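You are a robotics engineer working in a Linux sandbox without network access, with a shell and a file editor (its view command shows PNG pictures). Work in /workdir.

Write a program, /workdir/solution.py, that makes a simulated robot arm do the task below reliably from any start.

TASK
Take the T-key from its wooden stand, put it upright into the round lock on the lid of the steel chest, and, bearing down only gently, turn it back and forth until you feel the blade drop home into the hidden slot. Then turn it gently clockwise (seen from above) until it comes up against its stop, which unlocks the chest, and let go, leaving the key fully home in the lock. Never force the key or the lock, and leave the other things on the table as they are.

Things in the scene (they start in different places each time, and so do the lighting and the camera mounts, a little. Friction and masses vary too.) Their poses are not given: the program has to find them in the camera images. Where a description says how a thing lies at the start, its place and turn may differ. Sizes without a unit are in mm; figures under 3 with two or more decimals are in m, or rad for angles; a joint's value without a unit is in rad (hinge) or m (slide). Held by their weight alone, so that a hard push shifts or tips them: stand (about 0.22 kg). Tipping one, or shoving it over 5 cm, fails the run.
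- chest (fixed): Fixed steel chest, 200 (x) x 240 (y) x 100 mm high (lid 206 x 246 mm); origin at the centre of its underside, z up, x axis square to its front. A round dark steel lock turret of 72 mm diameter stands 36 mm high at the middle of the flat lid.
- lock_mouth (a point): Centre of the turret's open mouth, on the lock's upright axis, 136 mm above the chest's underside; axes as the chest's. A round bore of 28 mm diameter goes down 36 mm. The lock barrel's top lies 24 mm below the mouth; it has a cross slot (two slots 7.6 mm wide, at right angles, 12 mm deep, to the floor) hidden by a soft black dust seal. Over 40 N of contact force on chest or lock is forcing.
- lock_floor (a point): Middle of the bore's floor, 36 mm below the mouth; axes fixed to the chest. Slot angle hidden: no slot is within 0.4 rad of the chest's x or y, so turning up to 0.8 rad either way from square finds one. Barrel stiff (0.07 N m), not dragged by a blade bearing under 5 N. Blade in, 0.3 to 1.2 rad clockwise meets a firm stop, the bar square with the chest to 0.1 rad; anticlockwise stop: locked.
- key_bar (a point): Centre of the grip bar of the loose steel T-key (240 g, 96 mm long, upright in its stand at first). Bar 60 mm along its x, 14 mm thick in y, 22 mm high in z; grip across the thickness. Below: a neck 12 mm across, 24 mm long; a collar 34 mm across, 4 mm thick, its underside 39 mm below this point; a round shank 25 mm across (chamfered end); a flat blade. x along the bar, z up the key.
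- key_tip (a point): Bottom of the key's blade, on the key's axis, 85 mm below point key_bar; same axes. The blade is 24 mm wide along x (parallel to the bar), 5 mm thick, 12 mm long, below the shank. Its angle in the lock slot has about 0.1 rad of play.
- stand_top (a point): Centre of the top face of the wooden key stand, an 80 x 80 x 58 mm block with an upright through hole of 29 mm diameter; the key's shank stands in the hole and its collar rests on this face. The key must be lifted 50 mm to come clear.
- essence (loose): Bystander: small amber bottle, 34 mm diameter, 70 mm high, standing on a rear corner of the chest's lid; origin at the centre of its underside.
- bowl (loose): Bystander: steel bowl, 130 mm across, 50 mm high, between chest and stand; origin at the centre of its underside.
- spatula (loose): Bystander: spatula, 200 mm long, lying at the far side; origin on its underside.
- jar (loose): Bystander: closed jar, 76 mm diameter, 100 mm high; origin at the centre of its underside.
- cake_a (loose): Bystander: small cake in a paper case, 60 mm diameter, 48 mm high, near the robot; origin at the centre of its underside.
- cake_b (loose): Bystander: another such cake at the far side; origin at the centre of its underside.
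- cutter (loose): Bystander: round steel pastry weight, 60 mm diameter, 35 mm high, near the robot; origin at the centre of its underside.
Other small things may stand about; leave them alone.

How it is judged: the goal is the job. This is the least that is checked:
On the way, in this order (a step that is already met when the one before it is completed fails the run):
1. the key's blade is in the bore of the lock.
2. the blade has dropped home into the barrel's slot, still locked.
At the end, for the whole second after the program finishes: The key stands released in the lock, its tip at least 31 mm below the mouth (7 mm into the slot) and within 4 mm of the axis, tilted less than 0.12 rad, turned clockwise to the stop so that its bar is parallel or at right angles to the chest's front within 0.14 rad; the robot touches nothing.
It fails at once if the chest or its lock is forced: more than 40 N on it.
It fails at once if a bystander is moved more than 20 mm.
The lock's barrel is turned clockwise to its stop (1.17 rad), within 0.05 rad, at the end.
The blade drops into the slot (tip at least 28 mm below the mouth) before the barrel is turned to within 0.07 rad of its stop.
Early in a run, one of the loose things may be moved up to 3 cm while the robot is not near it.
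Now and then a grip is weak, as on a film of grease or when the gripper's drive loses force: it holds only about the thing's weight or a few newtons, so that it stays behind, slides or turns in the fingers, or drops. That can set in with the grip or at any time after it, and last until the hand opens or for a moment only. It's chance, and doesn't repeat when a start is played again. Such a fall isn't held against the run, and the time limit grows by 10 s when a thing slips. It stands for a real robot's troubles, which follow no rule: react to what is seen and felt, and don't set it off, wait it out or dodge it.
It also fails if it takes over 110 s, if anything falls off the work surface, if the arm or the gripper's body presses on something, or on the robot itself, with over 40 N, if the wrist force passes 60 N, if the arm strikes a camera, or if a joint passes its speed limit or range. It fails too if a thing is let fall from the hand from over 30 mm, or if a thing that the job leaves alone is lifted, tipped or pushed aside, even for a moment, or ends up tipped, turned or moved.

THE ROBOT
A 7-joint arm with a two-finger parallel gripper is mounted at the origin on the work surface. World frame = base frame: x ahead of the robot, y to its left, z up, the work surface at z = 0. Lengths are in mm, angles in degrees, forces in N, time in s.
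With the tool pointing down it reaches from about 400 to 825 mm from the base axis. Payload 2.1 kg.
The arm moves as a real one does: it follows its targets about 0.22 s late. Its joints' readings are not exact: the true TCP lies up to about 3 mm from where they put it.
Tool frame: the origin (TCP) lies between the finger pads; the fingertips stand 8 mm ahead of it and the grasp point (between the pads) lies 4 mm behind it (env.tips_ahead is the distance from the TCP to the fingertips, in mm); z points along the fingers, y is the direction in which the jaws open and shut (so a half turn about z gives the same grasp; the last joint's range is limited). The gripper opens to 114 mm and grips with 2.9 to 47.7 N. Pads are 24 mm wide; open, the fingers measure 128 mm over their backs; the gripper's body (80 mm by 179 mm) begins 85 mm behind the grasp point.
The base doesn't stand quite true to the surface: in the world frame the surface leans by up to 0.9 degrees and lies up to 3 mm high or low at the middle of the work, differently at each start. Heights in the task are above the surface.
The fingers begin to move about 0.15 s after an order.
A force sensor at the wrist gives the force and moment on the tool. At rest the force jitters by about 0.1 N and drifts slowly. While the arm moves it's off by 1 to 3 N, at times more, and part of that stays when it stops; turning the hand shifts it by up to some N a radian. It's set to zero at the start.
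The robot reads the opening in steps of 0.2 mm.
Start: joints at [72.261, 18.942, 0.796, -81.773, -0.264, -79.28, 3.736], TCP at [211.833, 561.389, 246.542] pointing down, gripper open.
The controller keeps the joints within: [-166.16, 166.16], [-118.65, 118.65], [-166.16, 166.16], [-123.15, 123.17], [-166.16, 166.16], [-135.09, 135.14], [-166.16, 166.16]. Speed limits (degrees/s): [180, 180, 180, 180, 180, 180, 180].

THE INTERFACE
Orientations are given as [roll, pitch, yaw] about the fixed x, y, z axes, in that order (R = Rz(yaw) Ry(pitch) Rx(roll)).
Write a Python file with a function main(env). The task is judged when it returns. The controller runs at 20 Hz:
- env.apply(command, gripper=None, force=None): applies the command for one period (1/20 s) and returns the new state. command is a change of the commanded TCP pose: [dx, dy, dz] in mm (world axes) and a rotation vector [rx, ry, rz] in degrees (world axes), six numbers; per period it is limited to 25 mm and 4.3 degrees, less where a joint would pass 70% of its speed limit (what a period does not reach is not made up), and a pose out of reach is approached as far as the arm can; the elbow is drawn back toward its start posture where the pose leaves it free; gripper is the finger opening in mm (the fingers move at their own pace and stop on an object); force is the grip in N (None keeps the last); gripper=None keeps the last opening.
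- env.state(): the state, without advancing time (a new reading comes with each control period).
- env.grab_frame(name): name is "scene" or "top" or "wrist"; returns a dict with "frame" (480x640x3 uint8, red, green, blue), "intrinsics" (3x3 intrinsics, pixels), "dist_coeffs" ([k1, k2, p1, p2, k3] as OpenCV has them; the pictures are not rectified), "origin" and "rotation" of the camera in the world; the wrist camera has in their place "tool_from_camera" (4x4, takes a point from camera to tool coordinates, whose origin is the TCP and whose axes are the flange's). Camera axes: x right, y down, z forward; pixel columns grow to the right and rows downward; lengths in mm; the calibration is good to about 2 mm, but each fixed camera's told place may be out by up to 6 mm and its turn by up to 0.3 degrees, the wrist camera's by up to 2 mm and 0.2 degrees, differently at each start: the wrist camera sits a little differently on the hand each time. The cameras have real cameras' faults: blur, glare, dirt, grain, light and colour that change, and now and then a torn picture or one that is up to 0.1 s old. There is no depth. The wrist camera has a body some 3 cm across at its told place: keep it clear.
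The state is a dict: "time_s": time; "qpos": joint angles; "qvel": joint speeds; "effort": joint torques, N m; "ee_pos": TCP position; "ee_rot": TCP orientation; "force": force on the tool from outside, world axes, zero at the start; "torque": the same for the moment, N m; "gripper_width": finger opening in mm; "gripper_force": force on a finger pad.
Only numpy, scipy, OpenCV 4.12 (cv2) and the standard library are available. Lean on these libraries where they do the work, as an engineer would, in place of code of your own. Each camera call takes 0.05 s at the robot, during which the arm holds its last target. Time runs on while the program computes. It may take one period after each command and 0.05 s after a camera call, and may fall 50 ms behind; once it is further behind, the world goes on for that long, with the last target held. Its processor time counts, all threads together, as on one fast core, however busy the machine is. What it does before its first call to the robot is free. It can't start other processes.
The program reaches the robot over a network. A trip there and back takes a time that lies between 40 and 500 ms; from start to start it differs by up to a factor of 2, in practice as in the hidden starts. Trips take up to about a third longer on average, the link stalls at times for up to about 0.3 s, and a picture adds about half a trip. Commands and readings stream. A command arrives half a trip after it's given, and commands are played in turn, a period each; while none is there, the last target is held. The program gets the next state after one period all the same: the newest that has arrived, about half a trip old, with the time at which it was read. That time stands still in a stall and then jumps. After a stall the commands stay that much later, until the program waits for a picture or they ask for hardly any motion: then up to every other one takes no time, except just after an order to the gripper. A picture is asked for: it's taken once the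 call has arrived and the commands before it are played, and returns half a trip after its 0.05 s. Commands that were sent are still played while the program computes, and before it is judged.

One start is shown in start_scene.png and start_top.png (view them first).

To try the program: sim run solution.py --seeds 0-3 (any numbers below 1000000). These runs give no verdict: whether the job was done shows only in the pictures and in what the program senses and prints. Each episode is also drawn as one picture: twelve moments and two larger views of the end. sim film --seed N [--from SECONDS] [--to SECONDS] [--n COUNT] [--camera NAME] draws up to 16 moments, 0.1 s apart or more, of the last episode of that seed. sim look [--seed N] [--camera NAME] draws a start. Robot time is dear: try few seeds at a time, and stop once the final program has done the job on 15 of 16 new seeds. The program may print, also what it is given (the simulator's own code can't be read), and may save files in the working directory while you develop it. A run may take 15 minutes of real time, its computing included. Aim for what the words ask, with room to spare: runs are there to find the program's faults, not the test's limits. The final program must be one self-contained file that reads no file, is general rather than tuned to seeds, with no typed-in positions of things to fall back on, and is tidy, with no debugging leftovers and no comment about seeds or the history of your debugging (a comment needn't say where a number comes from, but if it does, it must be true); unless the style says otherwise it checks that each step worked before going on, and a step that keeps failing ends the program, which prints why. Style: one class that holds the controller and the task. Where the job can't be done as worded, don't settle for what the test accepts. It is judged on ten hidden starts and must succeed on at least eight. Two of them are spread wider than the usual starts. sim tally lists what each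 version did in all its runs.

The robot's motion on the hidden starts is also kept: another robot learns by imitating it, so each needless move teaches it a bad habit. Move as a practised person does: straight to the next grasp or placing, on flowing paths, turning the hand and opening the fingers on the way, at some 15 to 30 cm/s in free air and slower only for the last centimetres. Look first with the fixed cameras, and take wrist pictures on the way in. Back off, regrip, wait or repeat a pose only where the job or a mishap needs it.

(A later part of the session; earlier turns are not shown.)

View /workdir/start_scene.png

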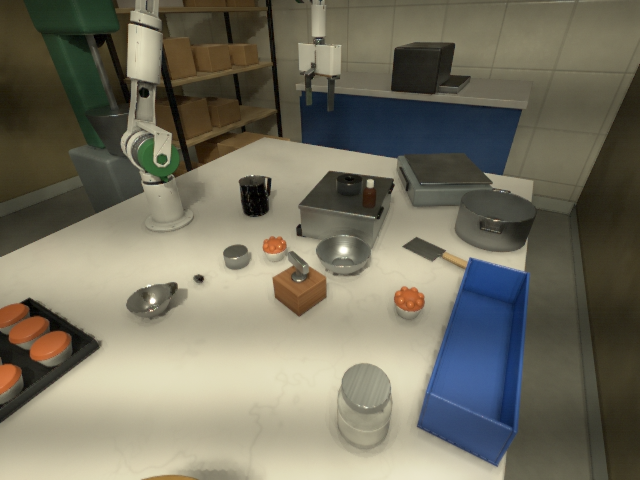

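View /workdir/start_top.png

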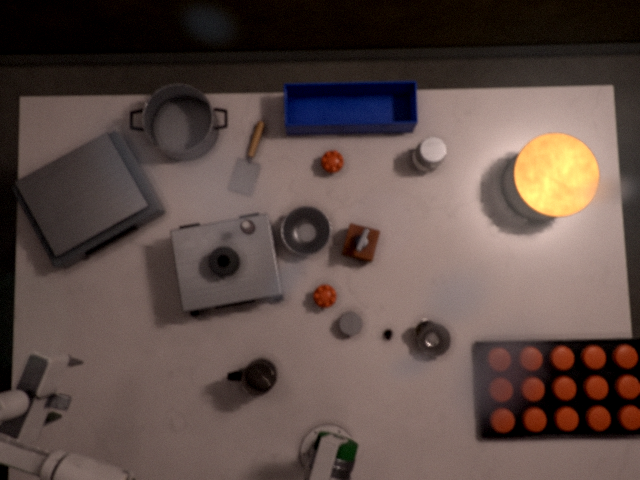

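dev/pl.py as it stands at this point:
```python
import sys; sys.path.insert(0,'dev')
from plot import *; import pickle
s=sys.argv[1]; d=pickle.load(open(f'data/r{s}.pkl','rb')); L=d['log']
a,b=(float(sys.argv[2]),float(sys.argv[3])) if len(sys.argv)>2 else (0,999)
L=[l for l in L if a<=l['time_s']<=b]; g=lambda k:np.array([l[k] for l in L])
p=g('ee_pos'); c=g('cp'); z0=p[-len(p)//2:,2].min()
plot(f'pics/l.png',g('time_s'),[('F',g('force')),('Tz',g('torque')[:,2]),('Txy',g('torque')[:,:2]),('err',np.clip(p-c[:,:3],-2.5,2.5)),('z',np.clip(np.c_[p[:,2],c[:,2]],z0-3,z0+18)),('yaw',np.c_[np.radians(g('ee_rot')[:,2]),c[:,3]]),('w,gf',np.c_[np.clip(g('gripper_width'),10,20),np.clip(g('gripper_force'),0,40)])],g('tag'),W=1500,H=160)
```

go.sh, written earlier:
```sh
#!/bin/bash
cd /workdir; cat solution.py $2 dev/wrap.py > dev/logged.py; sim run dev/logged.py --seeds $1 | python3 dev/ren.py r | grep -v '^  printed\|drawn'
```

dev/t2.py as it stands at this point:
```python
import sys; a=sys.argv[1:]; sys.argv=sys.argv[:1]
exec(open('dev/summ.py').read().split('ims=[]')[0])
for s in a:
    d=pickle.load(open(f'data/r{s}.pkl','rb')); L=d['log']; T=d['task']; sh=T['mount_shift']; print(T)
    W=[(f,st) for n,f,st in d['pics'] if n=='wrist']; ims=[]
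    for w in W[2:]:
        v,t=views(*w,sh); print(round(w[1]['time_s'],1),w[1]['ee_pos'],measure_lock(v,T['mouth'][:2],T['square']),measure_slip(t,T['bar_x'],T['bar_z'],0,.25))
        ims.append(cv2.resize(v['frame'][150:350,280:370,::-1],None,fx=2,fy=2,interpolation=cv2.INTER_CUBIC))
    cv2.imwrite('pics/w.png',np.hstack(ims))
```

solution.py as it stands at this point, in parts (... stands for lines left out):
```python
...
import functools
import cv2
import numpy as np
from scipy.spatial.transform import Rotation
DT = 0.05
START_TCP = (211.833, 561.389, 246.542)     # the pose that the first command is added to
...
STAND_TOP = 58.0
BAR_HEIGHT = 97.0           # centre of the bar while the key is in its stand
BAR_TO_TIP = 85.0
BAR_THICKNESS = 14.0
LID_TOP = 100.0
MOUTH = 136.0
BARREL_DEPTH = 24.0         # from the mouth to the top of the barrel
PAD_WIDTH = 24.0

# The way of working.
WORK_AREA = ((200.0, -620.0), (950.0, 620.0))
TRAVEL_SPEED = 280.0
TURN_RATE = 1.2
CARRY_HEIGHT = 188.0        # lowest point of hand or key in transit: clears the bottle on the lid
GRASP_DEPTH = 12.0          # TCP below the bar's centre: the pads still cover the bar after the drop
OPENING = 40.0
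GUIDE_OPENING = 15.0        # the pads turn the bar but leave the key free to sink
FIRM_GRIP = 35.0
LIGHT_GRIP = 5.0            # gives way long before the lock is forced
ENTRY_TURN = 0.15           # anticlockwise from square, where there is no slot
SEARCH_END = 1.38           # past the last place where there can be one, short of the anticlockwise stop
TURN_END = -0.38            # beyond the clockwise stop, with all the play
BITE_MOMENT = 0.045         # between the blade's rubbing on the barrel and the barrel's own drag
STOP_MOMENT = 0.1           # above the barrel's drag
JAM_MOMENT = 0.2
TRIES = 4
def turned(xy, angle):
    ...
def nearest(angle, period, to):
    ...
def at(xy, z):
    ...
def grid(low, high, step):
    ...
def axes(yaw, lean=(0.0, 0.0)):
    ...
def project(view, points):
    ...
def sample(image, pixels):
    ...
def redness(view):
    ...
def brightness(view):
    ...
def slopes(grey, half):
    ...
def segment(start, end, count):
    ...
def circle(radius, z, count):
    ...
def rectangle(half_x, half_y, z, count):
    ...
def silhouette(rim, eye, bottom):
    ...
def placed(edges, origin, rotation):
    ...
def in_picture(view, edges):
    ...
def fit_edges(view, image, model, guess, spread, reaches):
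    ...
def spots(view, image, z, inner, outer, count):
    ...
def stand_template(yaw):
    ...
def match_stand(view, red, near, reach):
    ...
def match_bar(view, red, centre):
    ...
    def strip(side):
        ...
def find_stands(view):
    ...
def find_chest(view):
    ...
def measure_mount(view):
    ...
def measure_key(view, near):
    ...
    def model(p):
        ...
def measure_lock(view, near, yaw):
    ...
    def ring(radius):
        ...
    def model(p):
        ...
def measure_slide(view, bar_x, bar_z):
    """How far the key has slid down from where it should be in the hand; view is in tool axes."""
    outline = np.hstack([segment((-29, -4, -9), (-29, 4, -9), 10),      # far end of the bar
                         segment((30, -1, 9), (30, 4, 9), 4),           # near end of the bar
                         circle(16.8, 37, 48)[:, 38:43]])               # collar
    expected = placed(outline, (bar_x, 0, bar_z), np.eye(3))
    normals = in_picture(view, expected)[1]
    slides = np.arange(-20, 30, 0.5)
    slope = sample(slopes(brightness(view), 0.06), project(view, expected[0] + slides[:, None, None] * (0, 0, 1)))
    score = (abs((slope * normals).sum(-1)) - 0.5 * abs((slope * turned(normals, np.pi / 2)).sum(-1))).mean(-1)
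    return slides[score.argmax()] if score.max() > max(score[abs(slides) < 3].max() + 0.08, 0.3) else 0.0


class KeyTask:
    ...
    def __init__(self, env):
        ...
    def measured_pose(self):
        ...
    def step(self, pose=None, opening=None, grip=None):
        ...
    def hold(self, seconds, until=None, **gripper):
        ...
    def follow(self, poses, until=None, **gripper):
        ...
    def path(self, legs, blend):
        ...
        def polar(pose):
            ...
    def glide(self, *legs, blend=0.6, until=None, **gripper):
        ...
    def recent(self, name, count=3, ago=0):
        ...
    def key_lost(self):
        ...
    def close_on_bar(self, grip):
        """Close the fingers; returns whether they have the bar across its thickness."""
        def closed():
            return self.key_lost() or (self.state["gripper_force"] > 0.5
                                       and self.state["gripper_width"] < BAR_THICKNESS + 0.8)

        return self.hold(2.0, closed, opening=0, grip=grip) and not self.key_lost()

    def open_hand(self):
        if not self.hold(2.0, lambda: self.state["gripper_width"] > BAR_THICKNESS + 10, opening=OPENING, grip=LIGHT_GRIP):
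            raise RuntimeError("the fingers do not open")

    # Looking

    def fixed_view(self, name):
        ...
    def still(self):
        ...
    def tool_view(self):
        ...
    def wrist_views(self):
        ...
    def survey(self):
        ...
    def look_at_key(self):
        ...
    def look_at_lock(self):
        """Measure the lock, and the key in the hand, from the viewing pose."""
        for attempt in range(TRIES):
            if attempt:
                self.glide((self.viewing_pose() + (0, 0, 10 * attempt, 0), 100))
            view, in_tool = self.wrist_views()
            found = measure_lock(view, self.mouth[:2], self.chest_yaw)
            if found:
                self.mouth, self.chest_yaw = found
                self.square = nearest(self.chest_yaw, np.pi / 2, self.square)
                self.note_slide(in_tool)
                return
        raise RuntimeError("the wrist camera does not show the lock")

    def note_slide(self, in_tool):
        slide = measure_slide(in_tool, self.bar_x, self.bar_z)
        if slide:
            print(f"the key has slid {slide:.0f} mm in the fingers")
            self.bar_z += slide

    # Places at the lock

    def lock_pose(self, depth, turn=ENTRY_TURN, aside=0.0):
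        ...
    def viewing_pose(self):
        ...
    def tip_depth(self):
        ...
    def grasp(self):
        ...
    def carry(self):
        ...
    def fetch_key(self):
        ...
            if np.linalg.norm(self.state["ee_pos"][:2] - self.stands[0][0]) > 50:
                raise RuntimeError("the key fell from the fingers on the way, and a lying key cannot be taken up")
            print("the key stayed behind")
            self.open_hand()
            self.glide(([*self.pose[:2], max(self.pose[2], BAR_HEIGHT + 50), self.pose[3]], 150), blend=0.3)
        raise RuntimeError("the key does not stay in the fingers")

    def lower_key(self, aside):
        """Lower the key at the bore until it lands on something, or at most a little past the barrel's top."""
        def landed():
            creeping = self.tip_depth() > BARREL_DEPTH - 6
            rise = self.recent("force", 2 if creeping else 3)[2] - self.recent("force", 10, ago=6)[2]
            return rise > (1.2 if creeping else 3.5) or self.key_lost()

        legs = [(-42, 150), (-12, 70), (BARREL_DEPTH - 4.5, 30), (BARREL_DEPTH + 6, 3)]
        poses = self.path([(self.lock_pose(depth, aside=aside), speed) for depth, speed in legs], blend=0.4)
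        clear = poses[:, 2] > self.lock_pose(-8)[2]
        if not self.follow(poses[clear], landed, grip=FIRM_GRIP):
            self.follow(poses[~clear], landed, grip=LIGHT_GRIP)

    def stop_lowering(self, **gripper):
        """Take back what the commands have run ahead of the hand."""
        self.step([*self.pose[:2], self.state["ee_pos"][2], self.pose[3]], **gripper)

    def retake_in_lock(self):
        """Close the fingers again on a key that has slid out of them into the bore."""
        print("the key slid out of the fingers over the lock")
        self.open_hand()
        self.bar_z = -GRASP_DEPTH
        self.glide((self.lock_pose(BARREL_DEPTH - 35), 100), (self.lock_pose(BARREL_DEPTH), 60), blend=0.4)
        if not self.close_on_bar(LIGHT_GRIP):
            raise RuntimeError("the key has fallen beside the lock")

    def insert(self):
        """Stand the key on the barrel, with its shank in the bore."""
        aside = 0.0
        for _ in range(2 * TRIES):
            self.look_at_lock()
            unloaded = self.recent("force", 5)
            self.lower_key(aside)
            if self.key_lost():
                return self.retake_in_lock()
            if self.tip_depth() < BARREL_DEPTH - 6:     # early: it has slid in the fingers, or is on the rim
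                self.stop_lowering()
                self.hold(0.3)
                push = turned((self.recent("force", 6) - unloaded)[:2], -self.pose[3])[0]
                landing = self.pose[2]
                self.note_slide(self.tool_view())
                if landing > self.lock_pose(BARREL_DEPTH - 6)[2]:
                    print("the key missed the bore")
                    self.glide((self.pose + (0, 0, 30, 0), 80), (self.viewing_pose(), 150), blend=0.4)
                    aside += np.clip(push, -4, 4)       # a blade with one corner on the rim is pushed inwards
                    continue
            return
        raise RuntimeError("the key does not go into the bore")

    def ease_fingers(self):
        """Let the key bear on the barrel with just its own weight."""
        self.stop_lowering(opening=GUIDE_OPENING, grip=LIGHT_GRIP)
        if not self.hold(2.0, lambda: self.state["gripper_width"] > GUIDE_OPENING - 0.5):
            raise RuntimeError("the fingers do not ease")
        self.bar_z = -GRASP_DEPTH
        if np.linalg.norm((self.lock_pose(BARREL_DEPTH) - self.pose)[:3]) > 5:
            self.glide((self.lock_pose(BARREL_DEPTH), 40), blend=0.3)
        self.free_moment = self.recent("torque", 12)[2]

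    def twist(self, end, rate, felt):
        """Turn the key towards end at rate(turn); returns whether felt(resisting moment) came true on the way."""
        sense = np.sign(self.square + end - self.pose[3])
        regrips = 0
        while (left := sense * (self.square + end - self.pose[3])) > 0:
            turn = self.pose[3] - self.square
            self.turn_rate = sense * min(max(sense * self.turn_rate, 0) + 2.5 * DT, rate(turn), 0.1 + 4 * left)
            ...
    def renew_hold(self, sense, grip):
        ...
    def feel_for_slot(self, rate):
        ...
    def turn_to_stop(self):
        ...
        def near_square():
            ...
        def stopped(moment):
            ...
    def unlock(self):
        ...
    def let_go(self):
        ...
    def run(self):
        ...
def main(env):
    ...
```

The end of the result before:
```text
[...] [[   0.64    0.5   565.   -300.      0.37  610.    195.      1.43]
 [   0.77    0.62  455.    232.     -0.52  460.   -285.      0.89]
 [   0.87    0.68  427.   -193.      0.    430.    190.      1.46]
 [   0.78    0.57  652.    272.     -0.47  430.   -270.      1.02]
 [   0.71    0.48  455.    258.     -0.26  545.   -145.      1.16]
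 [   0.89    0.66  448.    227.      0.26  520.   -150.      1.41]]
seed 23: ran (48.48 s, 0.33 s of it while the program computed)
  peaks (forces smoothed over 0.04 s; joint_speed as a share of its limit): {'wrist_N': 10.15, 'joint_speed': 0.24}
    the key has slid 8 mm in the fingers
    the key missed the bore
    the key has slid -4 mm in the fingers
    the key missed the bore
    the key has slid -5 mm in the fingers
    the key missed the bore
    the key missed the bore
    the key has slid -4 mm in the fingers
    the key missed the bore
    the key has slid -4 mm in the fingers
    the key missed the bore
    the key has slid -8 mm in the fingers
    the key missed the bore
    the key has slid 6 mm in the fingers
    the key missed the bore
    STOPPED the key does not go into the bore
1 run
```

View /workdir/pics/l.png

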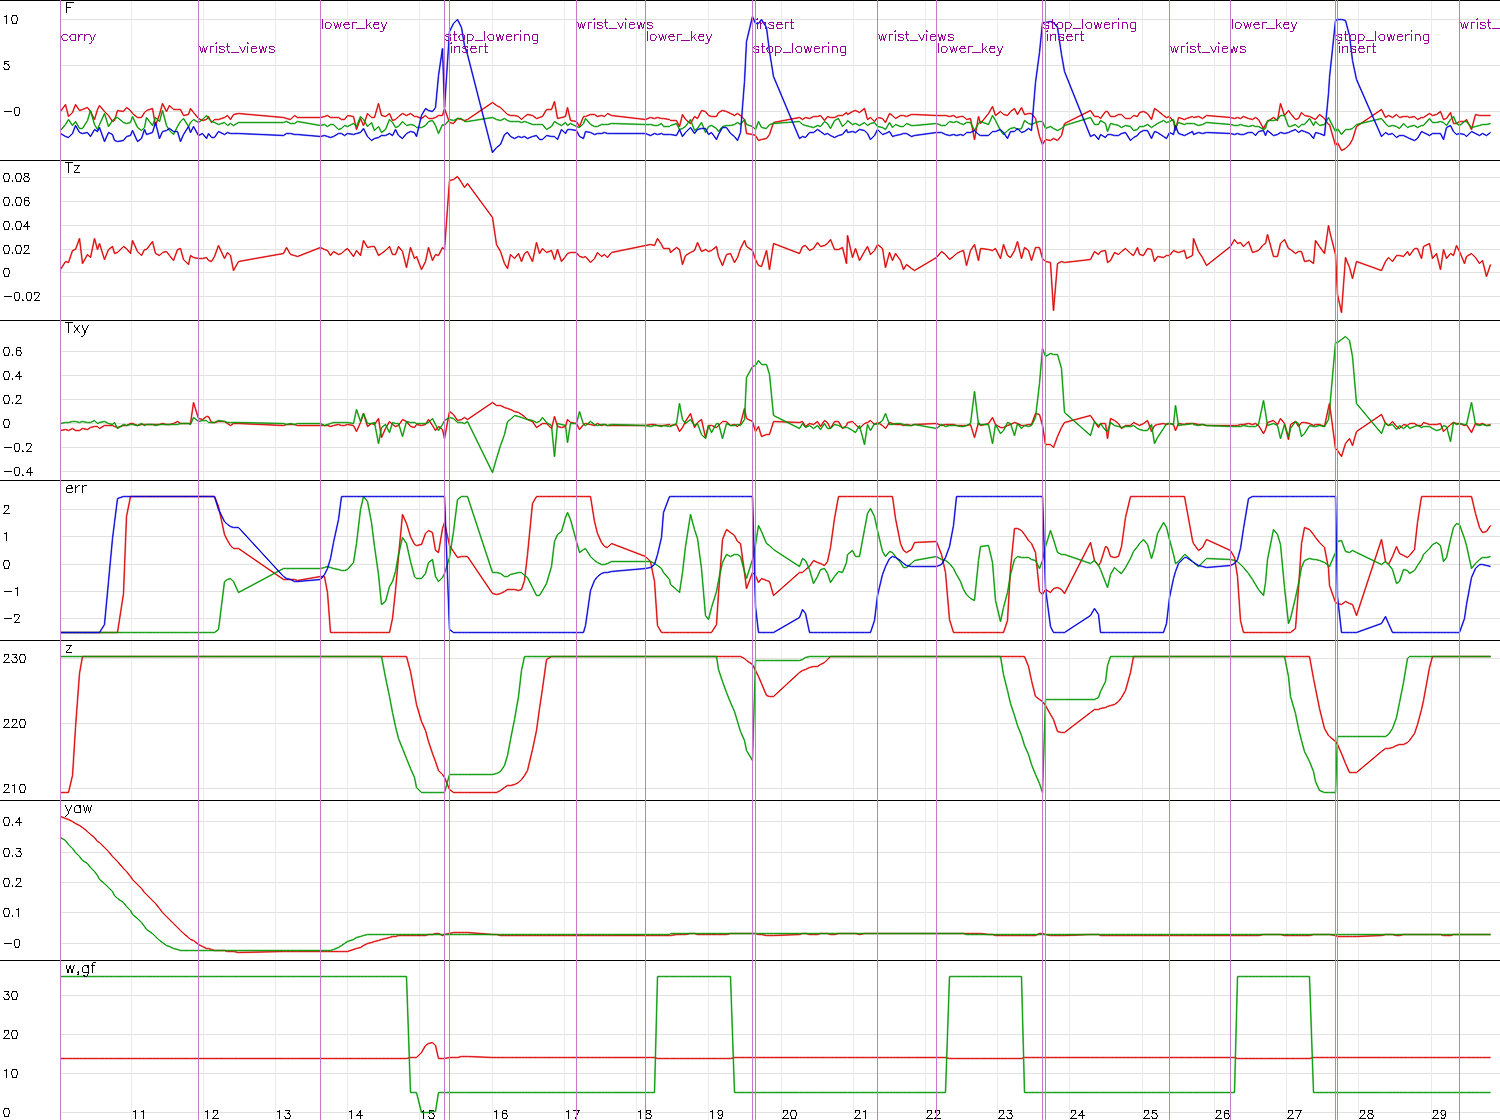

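```bash
cd /workdir; cp data/r23.pkl data/r923.pkl; cat > dev/t2.py <<'E'
import sys,pickle,cv2,numpy as np
d=pickle.load(open(f'data/r{sys.argv[1]}.pkl','rb'))
W=[(f,st) for n,f,st in d['pics'] if n=='wrist' and st['gripper_force']>1]; ims=[]
for f,st in W[:9]:
    im=cv2.resize((255*(f['frame'][170:350,285:370,::-1]/255.)**.8).astype(np.uint8),None,fx=2.5,fy=2.5,interpolation=cv2.INTER_CUBIC); cv2.putText(im,'%.1f z%.0f'%(st['time_s'],st['ee_pos'][2]),(5,15),0,.5,(0,0,255)); ims.append(im)
cv2.imwrite('pics/w.png',np.hstack(ims))
E
python3 dev/t2.py 23; sim film --seed 23 --from 14.6 --to 20.2 --n 12 --camera scene
```

View /workdir/pics/w.png

```text
picture: /workdir/pics/part_0_23.png
```

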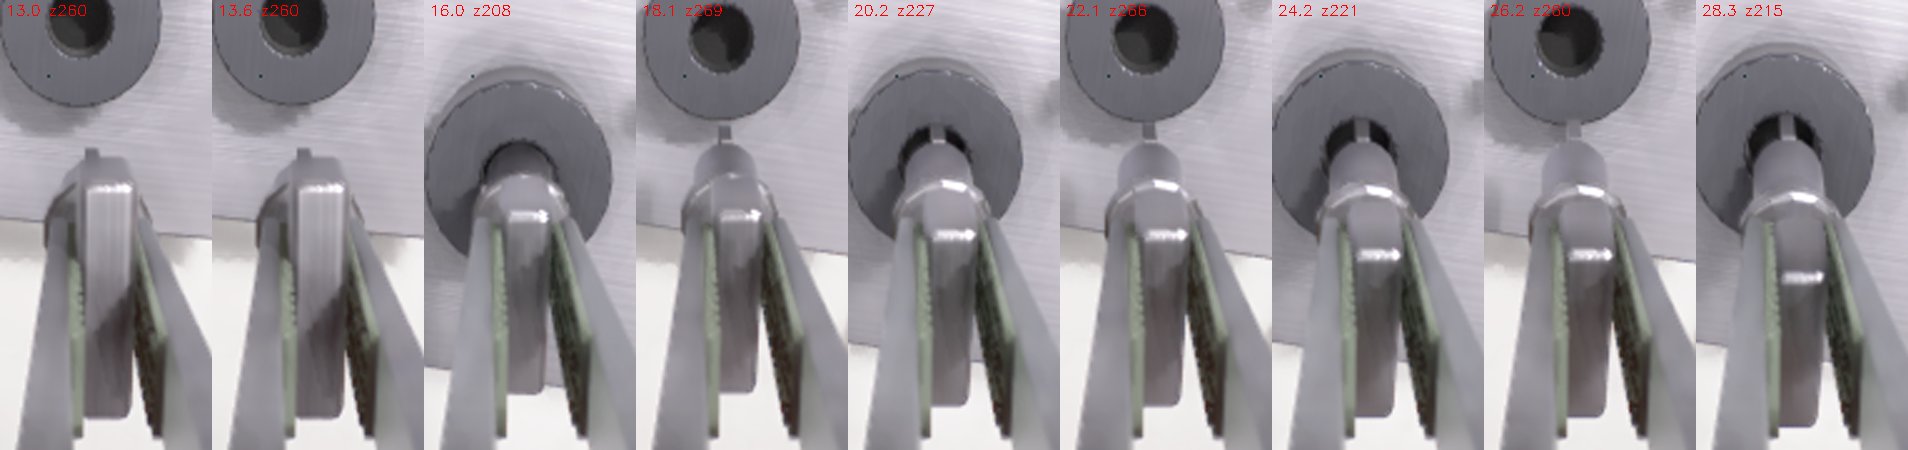

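```bash
cd /workdir; python3 - <<'E'
s=open('solution.py').read()
def rep(a,b):
    global s
    assert s.count(a)==1,a
    s=s.replace(a,b)
def between(a,b,new):
    global s
    i=s.index(a); j=s.index(b,i); s=s[:i]+new+s[j:]
between("                self.note_slide(in_tool)\n","    # Places",'''                slide = measure_slide(in_tool, self.bar_x, self.bar_z)
                if slide:
                    print(f"the key has slid {slide:.0f} mm in the fingers")
                    self.bar_z += slide
                return
        raise RuntimeError("the wrist camera does not show the lock")

''')
rep("slides = np.arange(-20, 30, 0.5)","slides = np.arange(-5, 30, 0.5)")
between("    def lower_key","    def stop_lowering",'''    def landed(self, force):
        """Whether the key has just come to bear on something with a force, or is gone."""
        return self.recent("force", 2)[2] - self.recent("force", 10, ago=6)[2] > force or self.key_lost()

    def lower_key(self):
        """Lower the key into the bore until it lands, creeping the last millimetres."""
        def landed():
            return self.landed(1.2 if self.tip_depth() > BARREL_DEPTH - 6 else 4.0)

        legs = [(-42, 150), (-12, 70), (BARREL_DEPTH - 4.5, 30), (BARREL_DEPTH + 6, 3)]
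        poses = self.path([(self.lock_pose(depth), speed) for depth, speed in legs], blend=0.4)
        clear = poses[:, 2] > self.lock_pose(-8)[2]
        self.follow(poses[clear], self.key_lost)
        self.follow(poses[~clear], landed, grip=LIGHT_GRIP)

''')
between("    def insert","    def ease_fingers",'''    def feel_for_bore(self, sense):
        """The key has landed at the height of the rim: hop along the bar until it sinks in or meets the bore's wall.

        The fingers keep it on the axis across the bar, but it may have swung or slid in their plane.
        """
        print("the key landed early")
        start = self.pose
        for aside in sense * 3.5 * np.array([1, 2, 3, 4, 5, -1, -2, -3]):
            clear = self.pose[2] + 4
            self.glide((self.pose + (0, 0, 7, 0), 40), blend=0.2, grip=FIRM_GRIP)
            self.hold(1.5, lambda: self.state["ee_pos"][2] > clear)
            self.hold(0.2)
            free = self.recent("force", 4)

            def walled():
                return np.linalg.norm((self.recent("force") - free)[:2]) > 3

            place = start[:2] + turned((aside, 0), start[3])
            if self.glide(([*place, *self.pose[2:]], 12), blend=0.2, until=walled) or self.hold(0.5, walled):
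                return
            self.glide(([*place, start[2] - 20, start[3]], 7), blend=0.2, until=lambda: self.landed(2.5))
            if self.state["ee_pos"][2] < start[2] - 13:
                self.stop_lowering(grip=LIGHT_GRIP)
                self.glide((self.pose - (0, 0, 12, 0), 8), blend=0.2, until=lambda: self.landed(4.0))
                return
            self.stop_lowering()
        raise RuntimeError("the key does not go into the bore")

    def insert(self):
        """Stand the key on the barrel, with its shank in the bore."""
        self.look_at_lock()
        hanging = self.recent("force", 5)
        self.lower_key()
        if self.tip_depth() < 6 and not self.key_lost():
            self.stop_lowering()
            self.hold(0.3)
            push = turned((self.recent("force", 6) - hanging)[:2], -self.pose[3])[0]
            self.feel_for_bore(1 if push > 0 else -1)       # a blade with a corner on the rim is pushed inwards
        if self.key_lost():
            self.retake_in_lock()

''')
open('solution.py','w').write(s)
E
cat > dev/fC.py <<'E'

_l=KeyTask.lower_key
def l(self):
    self.bar_x-=4.5*(1 if self.mouth[1]>0 else -1); _l(self); self.bar_x+=4.5*(1 if self.mouth[1]>0 else -1)
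KeyTask.lower_key=l
E
dev/go.sh 23 dev/fE.py; dev/go.sh 24 dev/fE.py;  dev/go.sh 22 dev/fC.py; dev/go.sh 10 dev/fC.py; python3 dev/summ.py 23 24 22 10; python3 dev/pl.py 10 12 30
```

View /workdir/pics/l.png

```text
seed 23: ran (29.81 s, 0.81 s of it while the program computed)
  peaks (forces smoothed over 0.04 s; joint_speed as a share of its limit): {'wrist_N': 34.19, 'joint_speed': 0.23}
    the key landed early
    the blade has not gone home yet
    the blade has not gone home yet
    the blade has not gone home yet
    STOPPED the key does not find the slot and the stop
1 run
seed 24: ran (34.38 s, 0.33 s of it while the program computed)
  peaks (forces smoothed over 0.04 s; joint_speed as a share of its limit): {'wrist_N': 9.43, 'joint_speed': 0.16}
    the key landed early
    STOPPED the key does not go into the bore
1 run
seed 22: ran (32.22 s, 0.22 s of it while the program computed)
  peaks (forces smoothed over 0.04 s; joint_speed as a share of its limit): {'wrist_N': 9.03, 'joint_speed': 0.24}
    the key landed early
    DONE
1 run
seed 10: ran (42.03 s, 0.21 s of it while the program computed)
  peaks (forces smoothed over 0.04 s; joint_speed as a share of its limit): {'wrist_N': 9.06, 'joint_speed': 0.21}
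    the key landed early
    DONE
1 run
23 bar z 101.9 mouth 136.7 contact depth -3.4 hang -2.6 land 12.7 N | Tz -0.19 0.14 Fz 25.0 33.9 | max turn 0.28 | end score 0.26 depth 27 yaw -0.14 xy 1.0 -2.5 | t 0.0
24 incomplete
22 bar z 95.3 mouth 133.1 contact depth 1.1 hang -2.2 land 11.6 N | Tz -0.09 0.20 Fz -1.0 3.9 | max turn 1.00 | end score 0.63 depth 37 yaw -0.00 xy -1.0 0.0 | t 29.7
10 bar z 99.5 mouth 137.3 contact depth 3.3 hang -2.0 land 11.1 N | Tz -0.08 0.22 Fz -2.4 2.1 | max turn 1.36 | end score 0.57 depth 40 yaw -0.02 xy -1.5 0.5 | t 39.4
```

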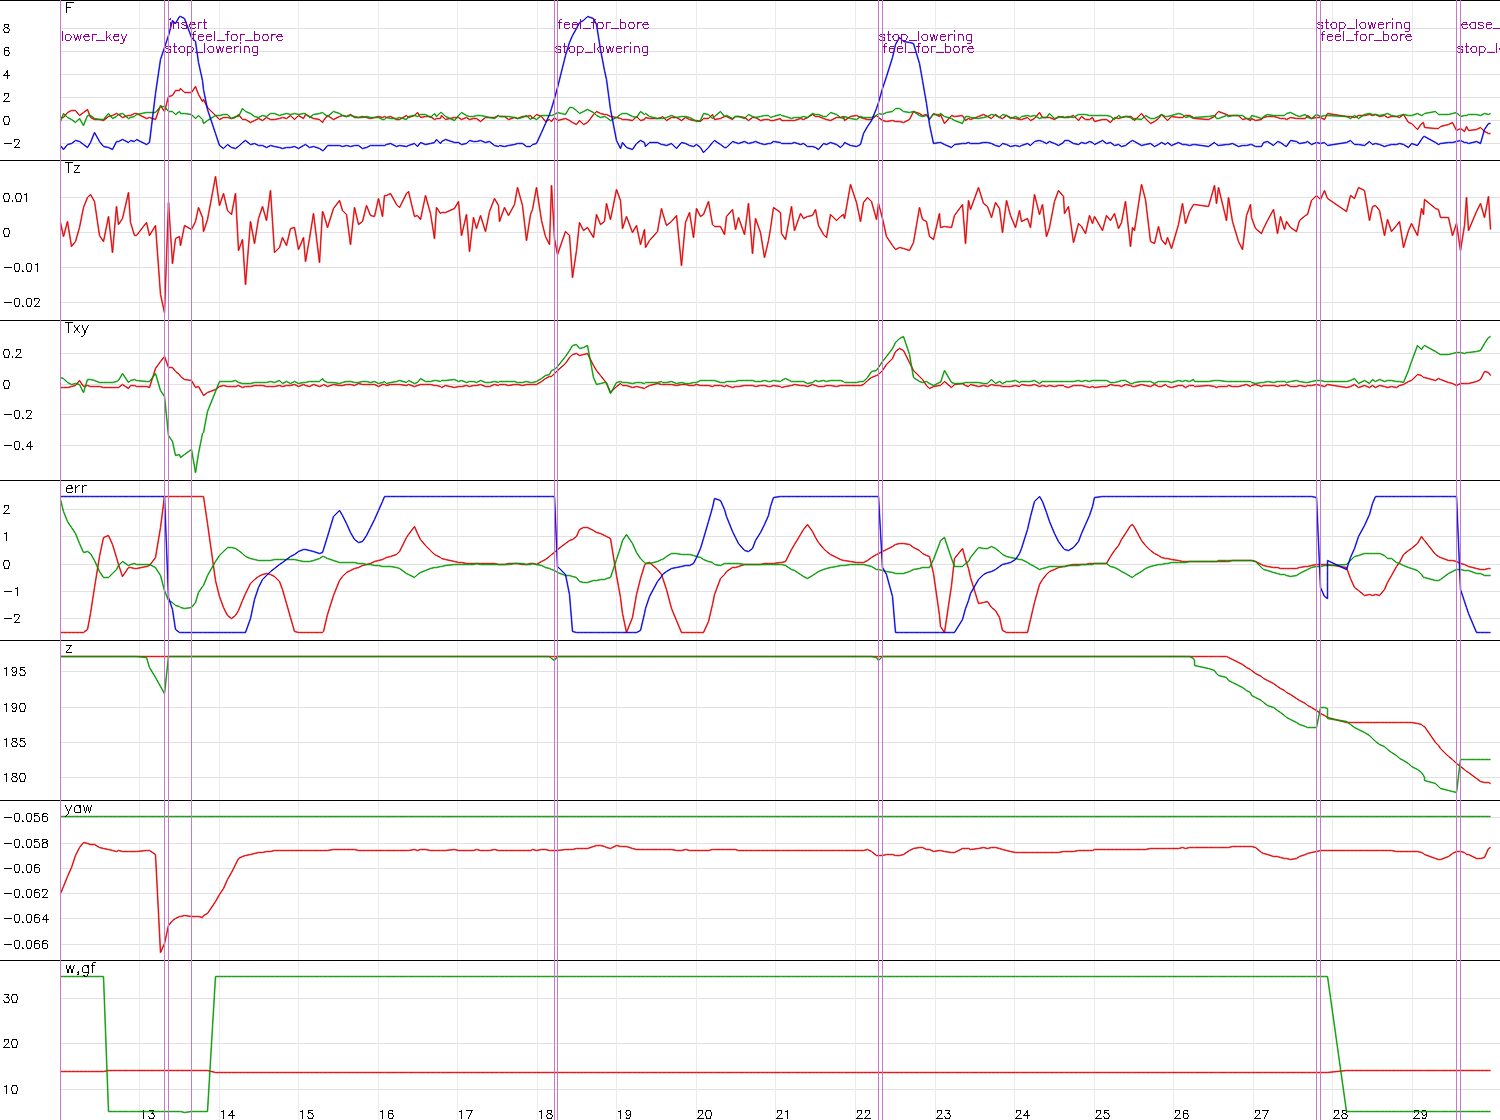

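```bash
cd /workdir; python3 dev/pl.py 23 14 25; cp pics/l.png pics/l0.png; python3 dev/pl.py 24 11 25; ls -t pics/film* | head -4
```

View /workdir/pics/l0.png

View /workdir/pics/l.png

```text
pics/film_90_10.png
pics/film_89_22.png
pics/film_88_24.png
pics/film_87_23.png
```

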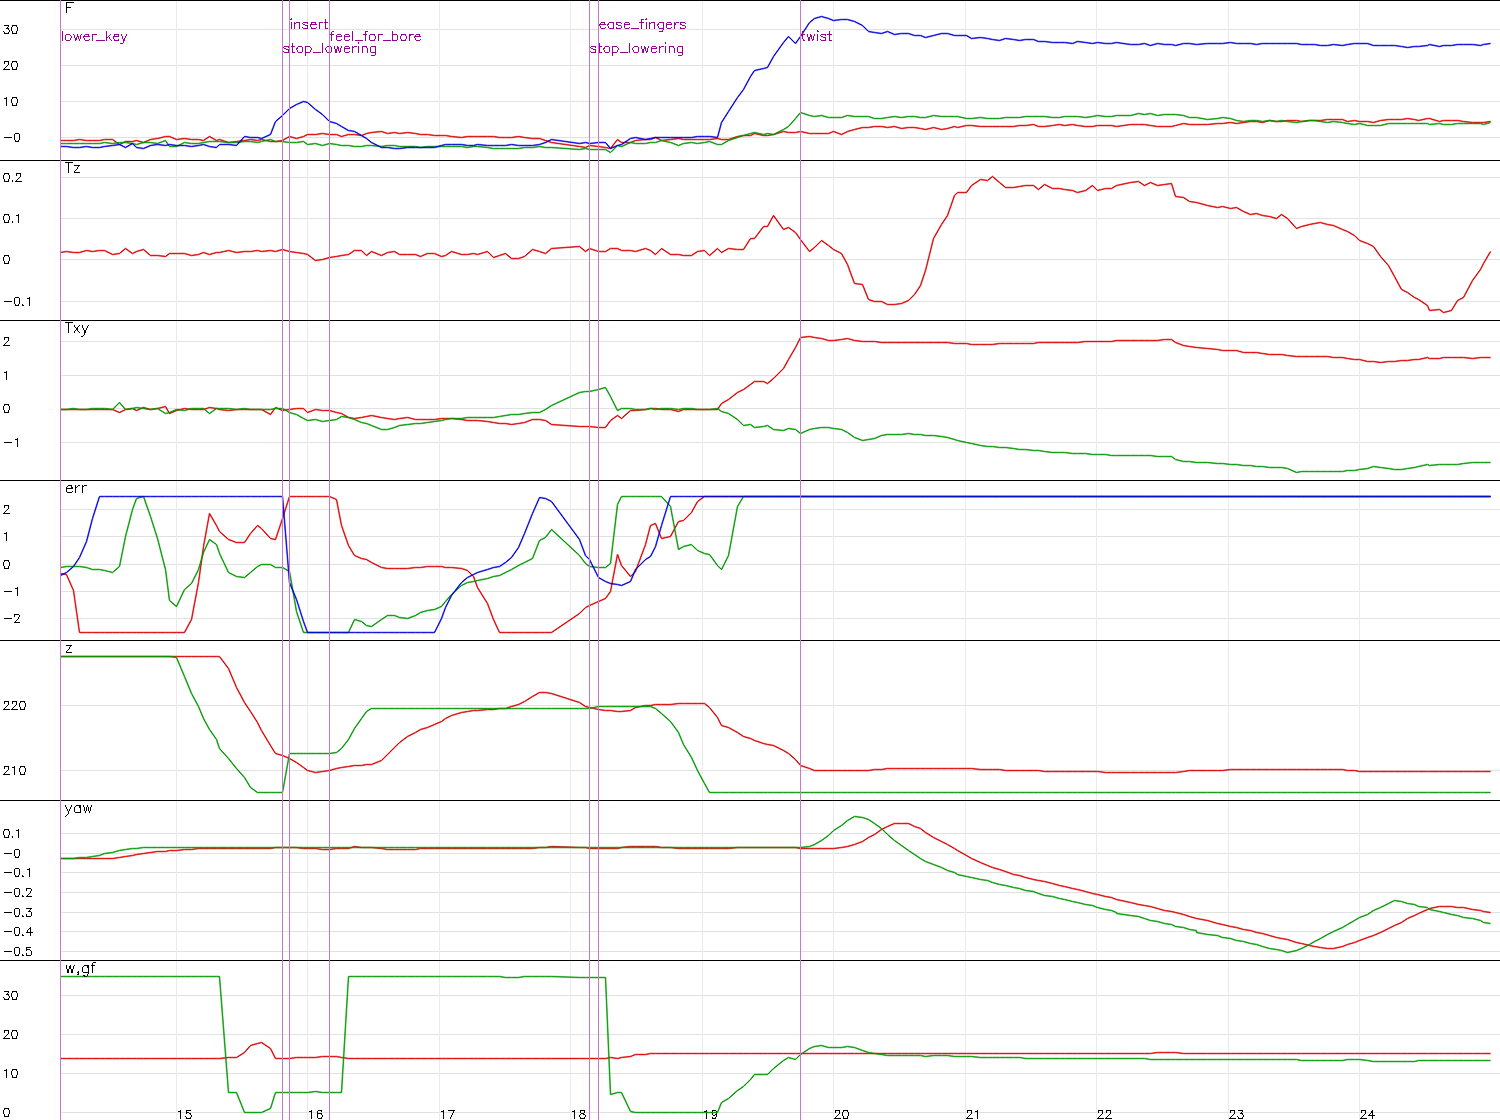

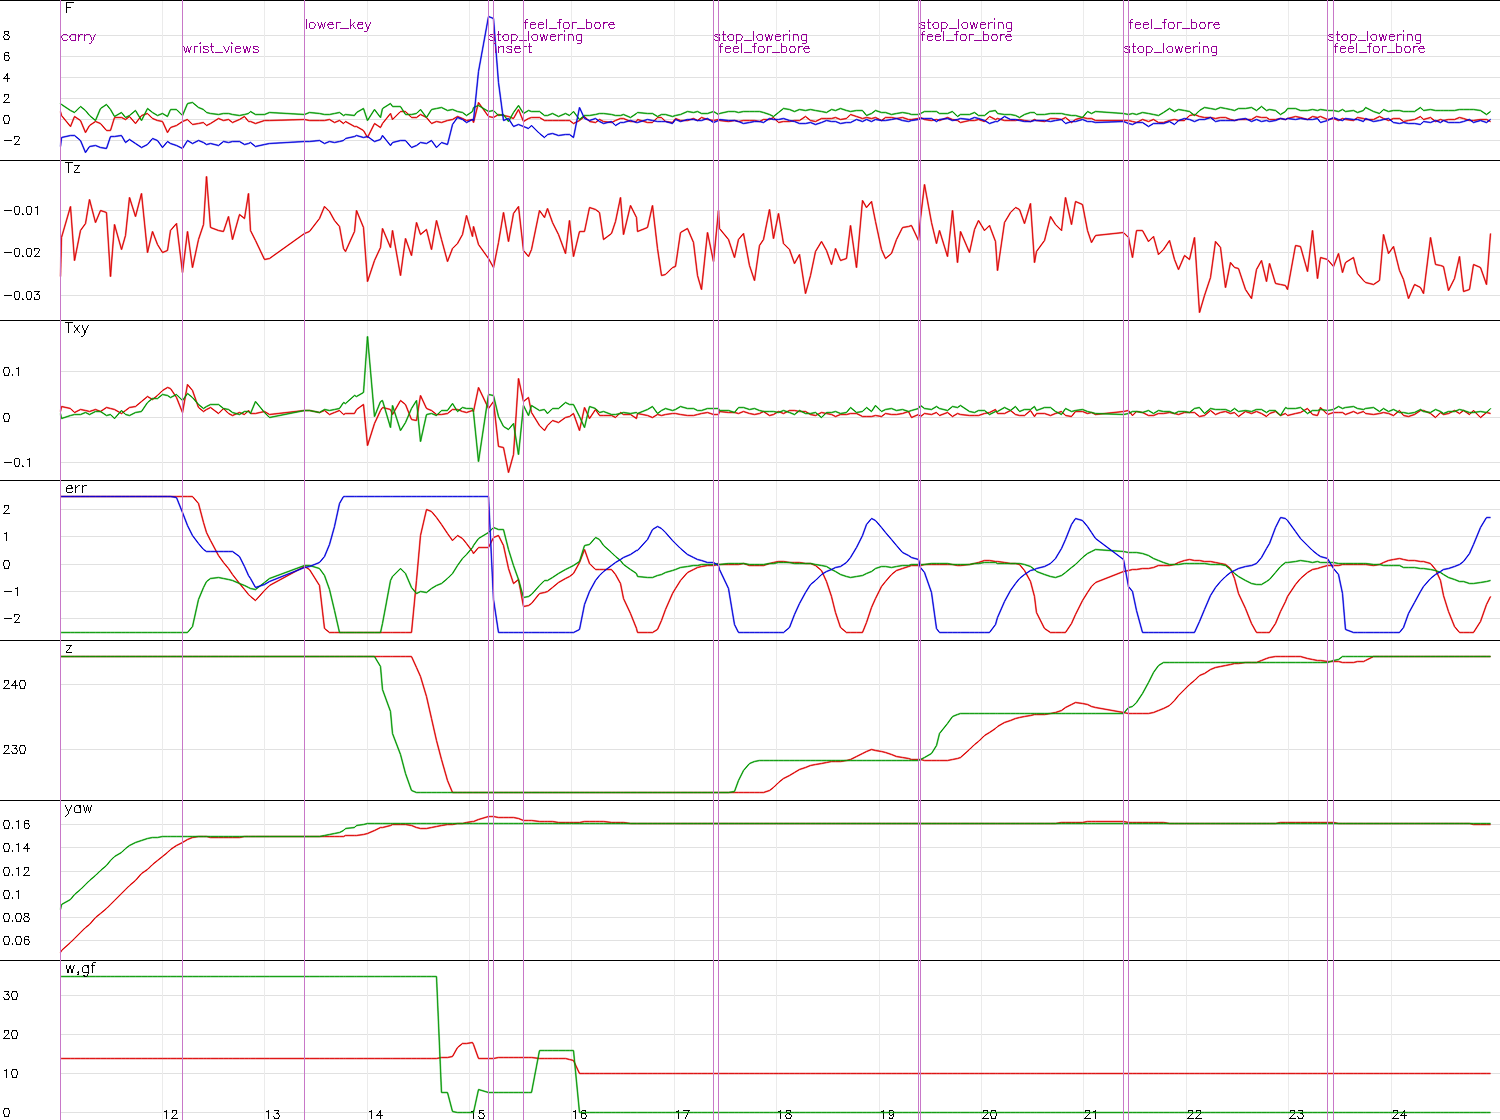

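```bash
cd /workdir; python3 - <<'E'
s=open('solution.py').read()
def rep(a,b):
    global s
    assert s.count(a)==1,a
    s=s.replace(a,b)
def between(a,b,new):
    global s
    i=s.index(a); j=s.index(b,i); s=s[:i]+new+s[j:]
between("    def open_hand","    # Looking",'''    def open_hand(self, opening=OPENING):
        if not self.hold(2.0, lambda: self.state["gripper_width"] > 0.6 * opening, opening=opening, grip=LIGHT_GRIP):
            raise RuntimeError("the fingers do not open")

''')
between("    def retake_in_lock","    def feel_for_bore",'''    def retake_in_lock(self):
        """Take the bar afresh where the key stands in the bore, perhaps leaning or turned."""
        print("taking the key afresh in the lock")
        self.stop_lowering()
        self.open_hand(WIDE_OPENING)
        self.bar_x, self.bar_z = 0.0, -GRASP_DEPTH
        pose = self.lock_pose(BARREL_DEPTH)
        if self.glide(([*pose[:2], *self.pose[2:]], 60), (pose, 20), blend=0.3, until=lambda: self.bearing() > 5):
            self.glide((self.lock_pose(-25), 100), blend=0.2)
            raise RuntimeError("something is in the fingers' way at the lock")
        if not self.close_on_bar(2 * LIGHT_GRIP):
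            raise RuntimeError("the key has fallen beside the lock")

''')
between("    def landed","    def lower_key",'''    def bearing(self):
        """By how much the upward force on the hand has just risen."""
        return self.recent("force", 2)[2] - self.recent("force", 10, ago=6)[2]

    def landed(self, force):
        return self.bearing() > force or self.key_lost()

''')
rep('''            if self.glide(([*place, *self.pose[2:]], 12), blend=0.2, until=walled) or self.hold(0.5, walled):
                return
''','''            if self.glide(([*place, *self.pose[2:]], 12), blend=0.2, until=walled) or self.hold(0.5, walled):
                return
''')
rep('''                return np.linalg.norm((self.recent("force") - free)[:2]) > 3
''','''                return np.linalg.norm((self.recent("force") - free)[:2]) > 3 or self.key_lost()
''')
between('''        if self.key_lost():
            self.retake_in_lock()
''',"    def twist",'''        self.bar_z = -GRASP_DEPTH
        off = self.measured_pose() - self.lock_pose(BARREL_DEPTH)
        if self.key_lost() or np.linalg.norm(off[:2]) > 5 or not -9 < off[2] < 6:
            self.retake_in_lock()

    def ease_fingers(self):
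        """Let the key bear on the barrel with just its own weight."""
        self.stop_lowering(opening=GUIDE_OPENING, grip=LIGHT_GRIP)
        if not self.hold(2.0, lambda: self.state["gripper_width"] > GUIDE_OPENING - 0.5):
            raise RuntimeError("the fingers do not ease")
        self.free_moment = self.recent("torque", 12)[2]

''')
rep("OPENING = 40.0\n","OPENING = 40.0\nWIDE_OPENING = 70.0\n")
open('solution.py','w').write(s)
E
dev/go.sh 23 dev/fE.py; dev/go.sh 24 dev/fE.py; dev/go.sh 25 dev/fE.py; cat > dev/fB.py <<'E'

_l=KeyTask.look_at_key
def l(self):
    b,y=_l(self); return b+(0,0,14),y
KeyTask.look_at_key=l
E
dev/go.sh 26 dev/fB.py; python3 dev/summ.py 23 24 25 26
```

View /workdir/pics/w.png

```text
seed 23: ran (30.39 s, 0.31 s of it while the program computed)
  peaks (forces smoothed over 0.04 s; joint_speed as a share of its limit): {'wrist_N': 9.78, 'joint_speed': 0.24}
    the key landed early
    taking the key afresh in the lock
    DONE
1 run
seed 24: ran (49.63 s, 0.36 s of it while the program computed)
  peaks (forces smoothed over 0.04 s; joint_speed as a share of its limit): {'wrist_N': 10.85, 'joint_speed': 0.25}
    the key landed early
    taking the key afresh in the lock
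    DONE
1 run
seed 25: ran (11.1 s, 0.28 s of it while the program computed)
  peaks (forces smoothed over 0.04 s; joint_speed as a share of its limit): {'wrist_N': 3.42, 'joint_speed': 0.12}
    the key stayed behind
    STOPPED the fingers do not open
1 run
seed 26: ran (25.72 s, 0.17 s of it while the program computed)
  peaks (forces smoothed over 0.04 s; joint_speed as a share of its limit): {'wrist_N': 7.65, 'joint_speed': 0.23}
    the key has slid 14 mm in the fingers
    taking the key afresh in the lock
    DONE
1 run
23 bar z 101.5 mouth 136.1 contact depth 92.9 hang -2.6 land 12.2 N | Tz -0.08 0.21 Fz -0.9 5.7 | max turn 0.85 | end score 0.61 depth 37 yaw -0.04 xy -2.0 0.0 | t 28.0
24 bar z 92.4 mouth 138.5 contact depth 104.5 hang -2.0 land 11.8 N | Tz -0.10 0.20 Fz -1.7 3.7 | max turn 0.94 | end score 0.64 depth 37 yaw 0.02 xy -2.0 -0.5 | t 47.3
25 incomplete
26 bar z 95.4 mouth 138.3 contact depth 109.6 hang -2.9 land 10.8 N | Tz -0.10 0.22 Fz -1.1 2.4 | max turn 0.95 | end score 0.41 depth 39 yaw -0.08 xy -0.5 -2.0 | t 23.3
```

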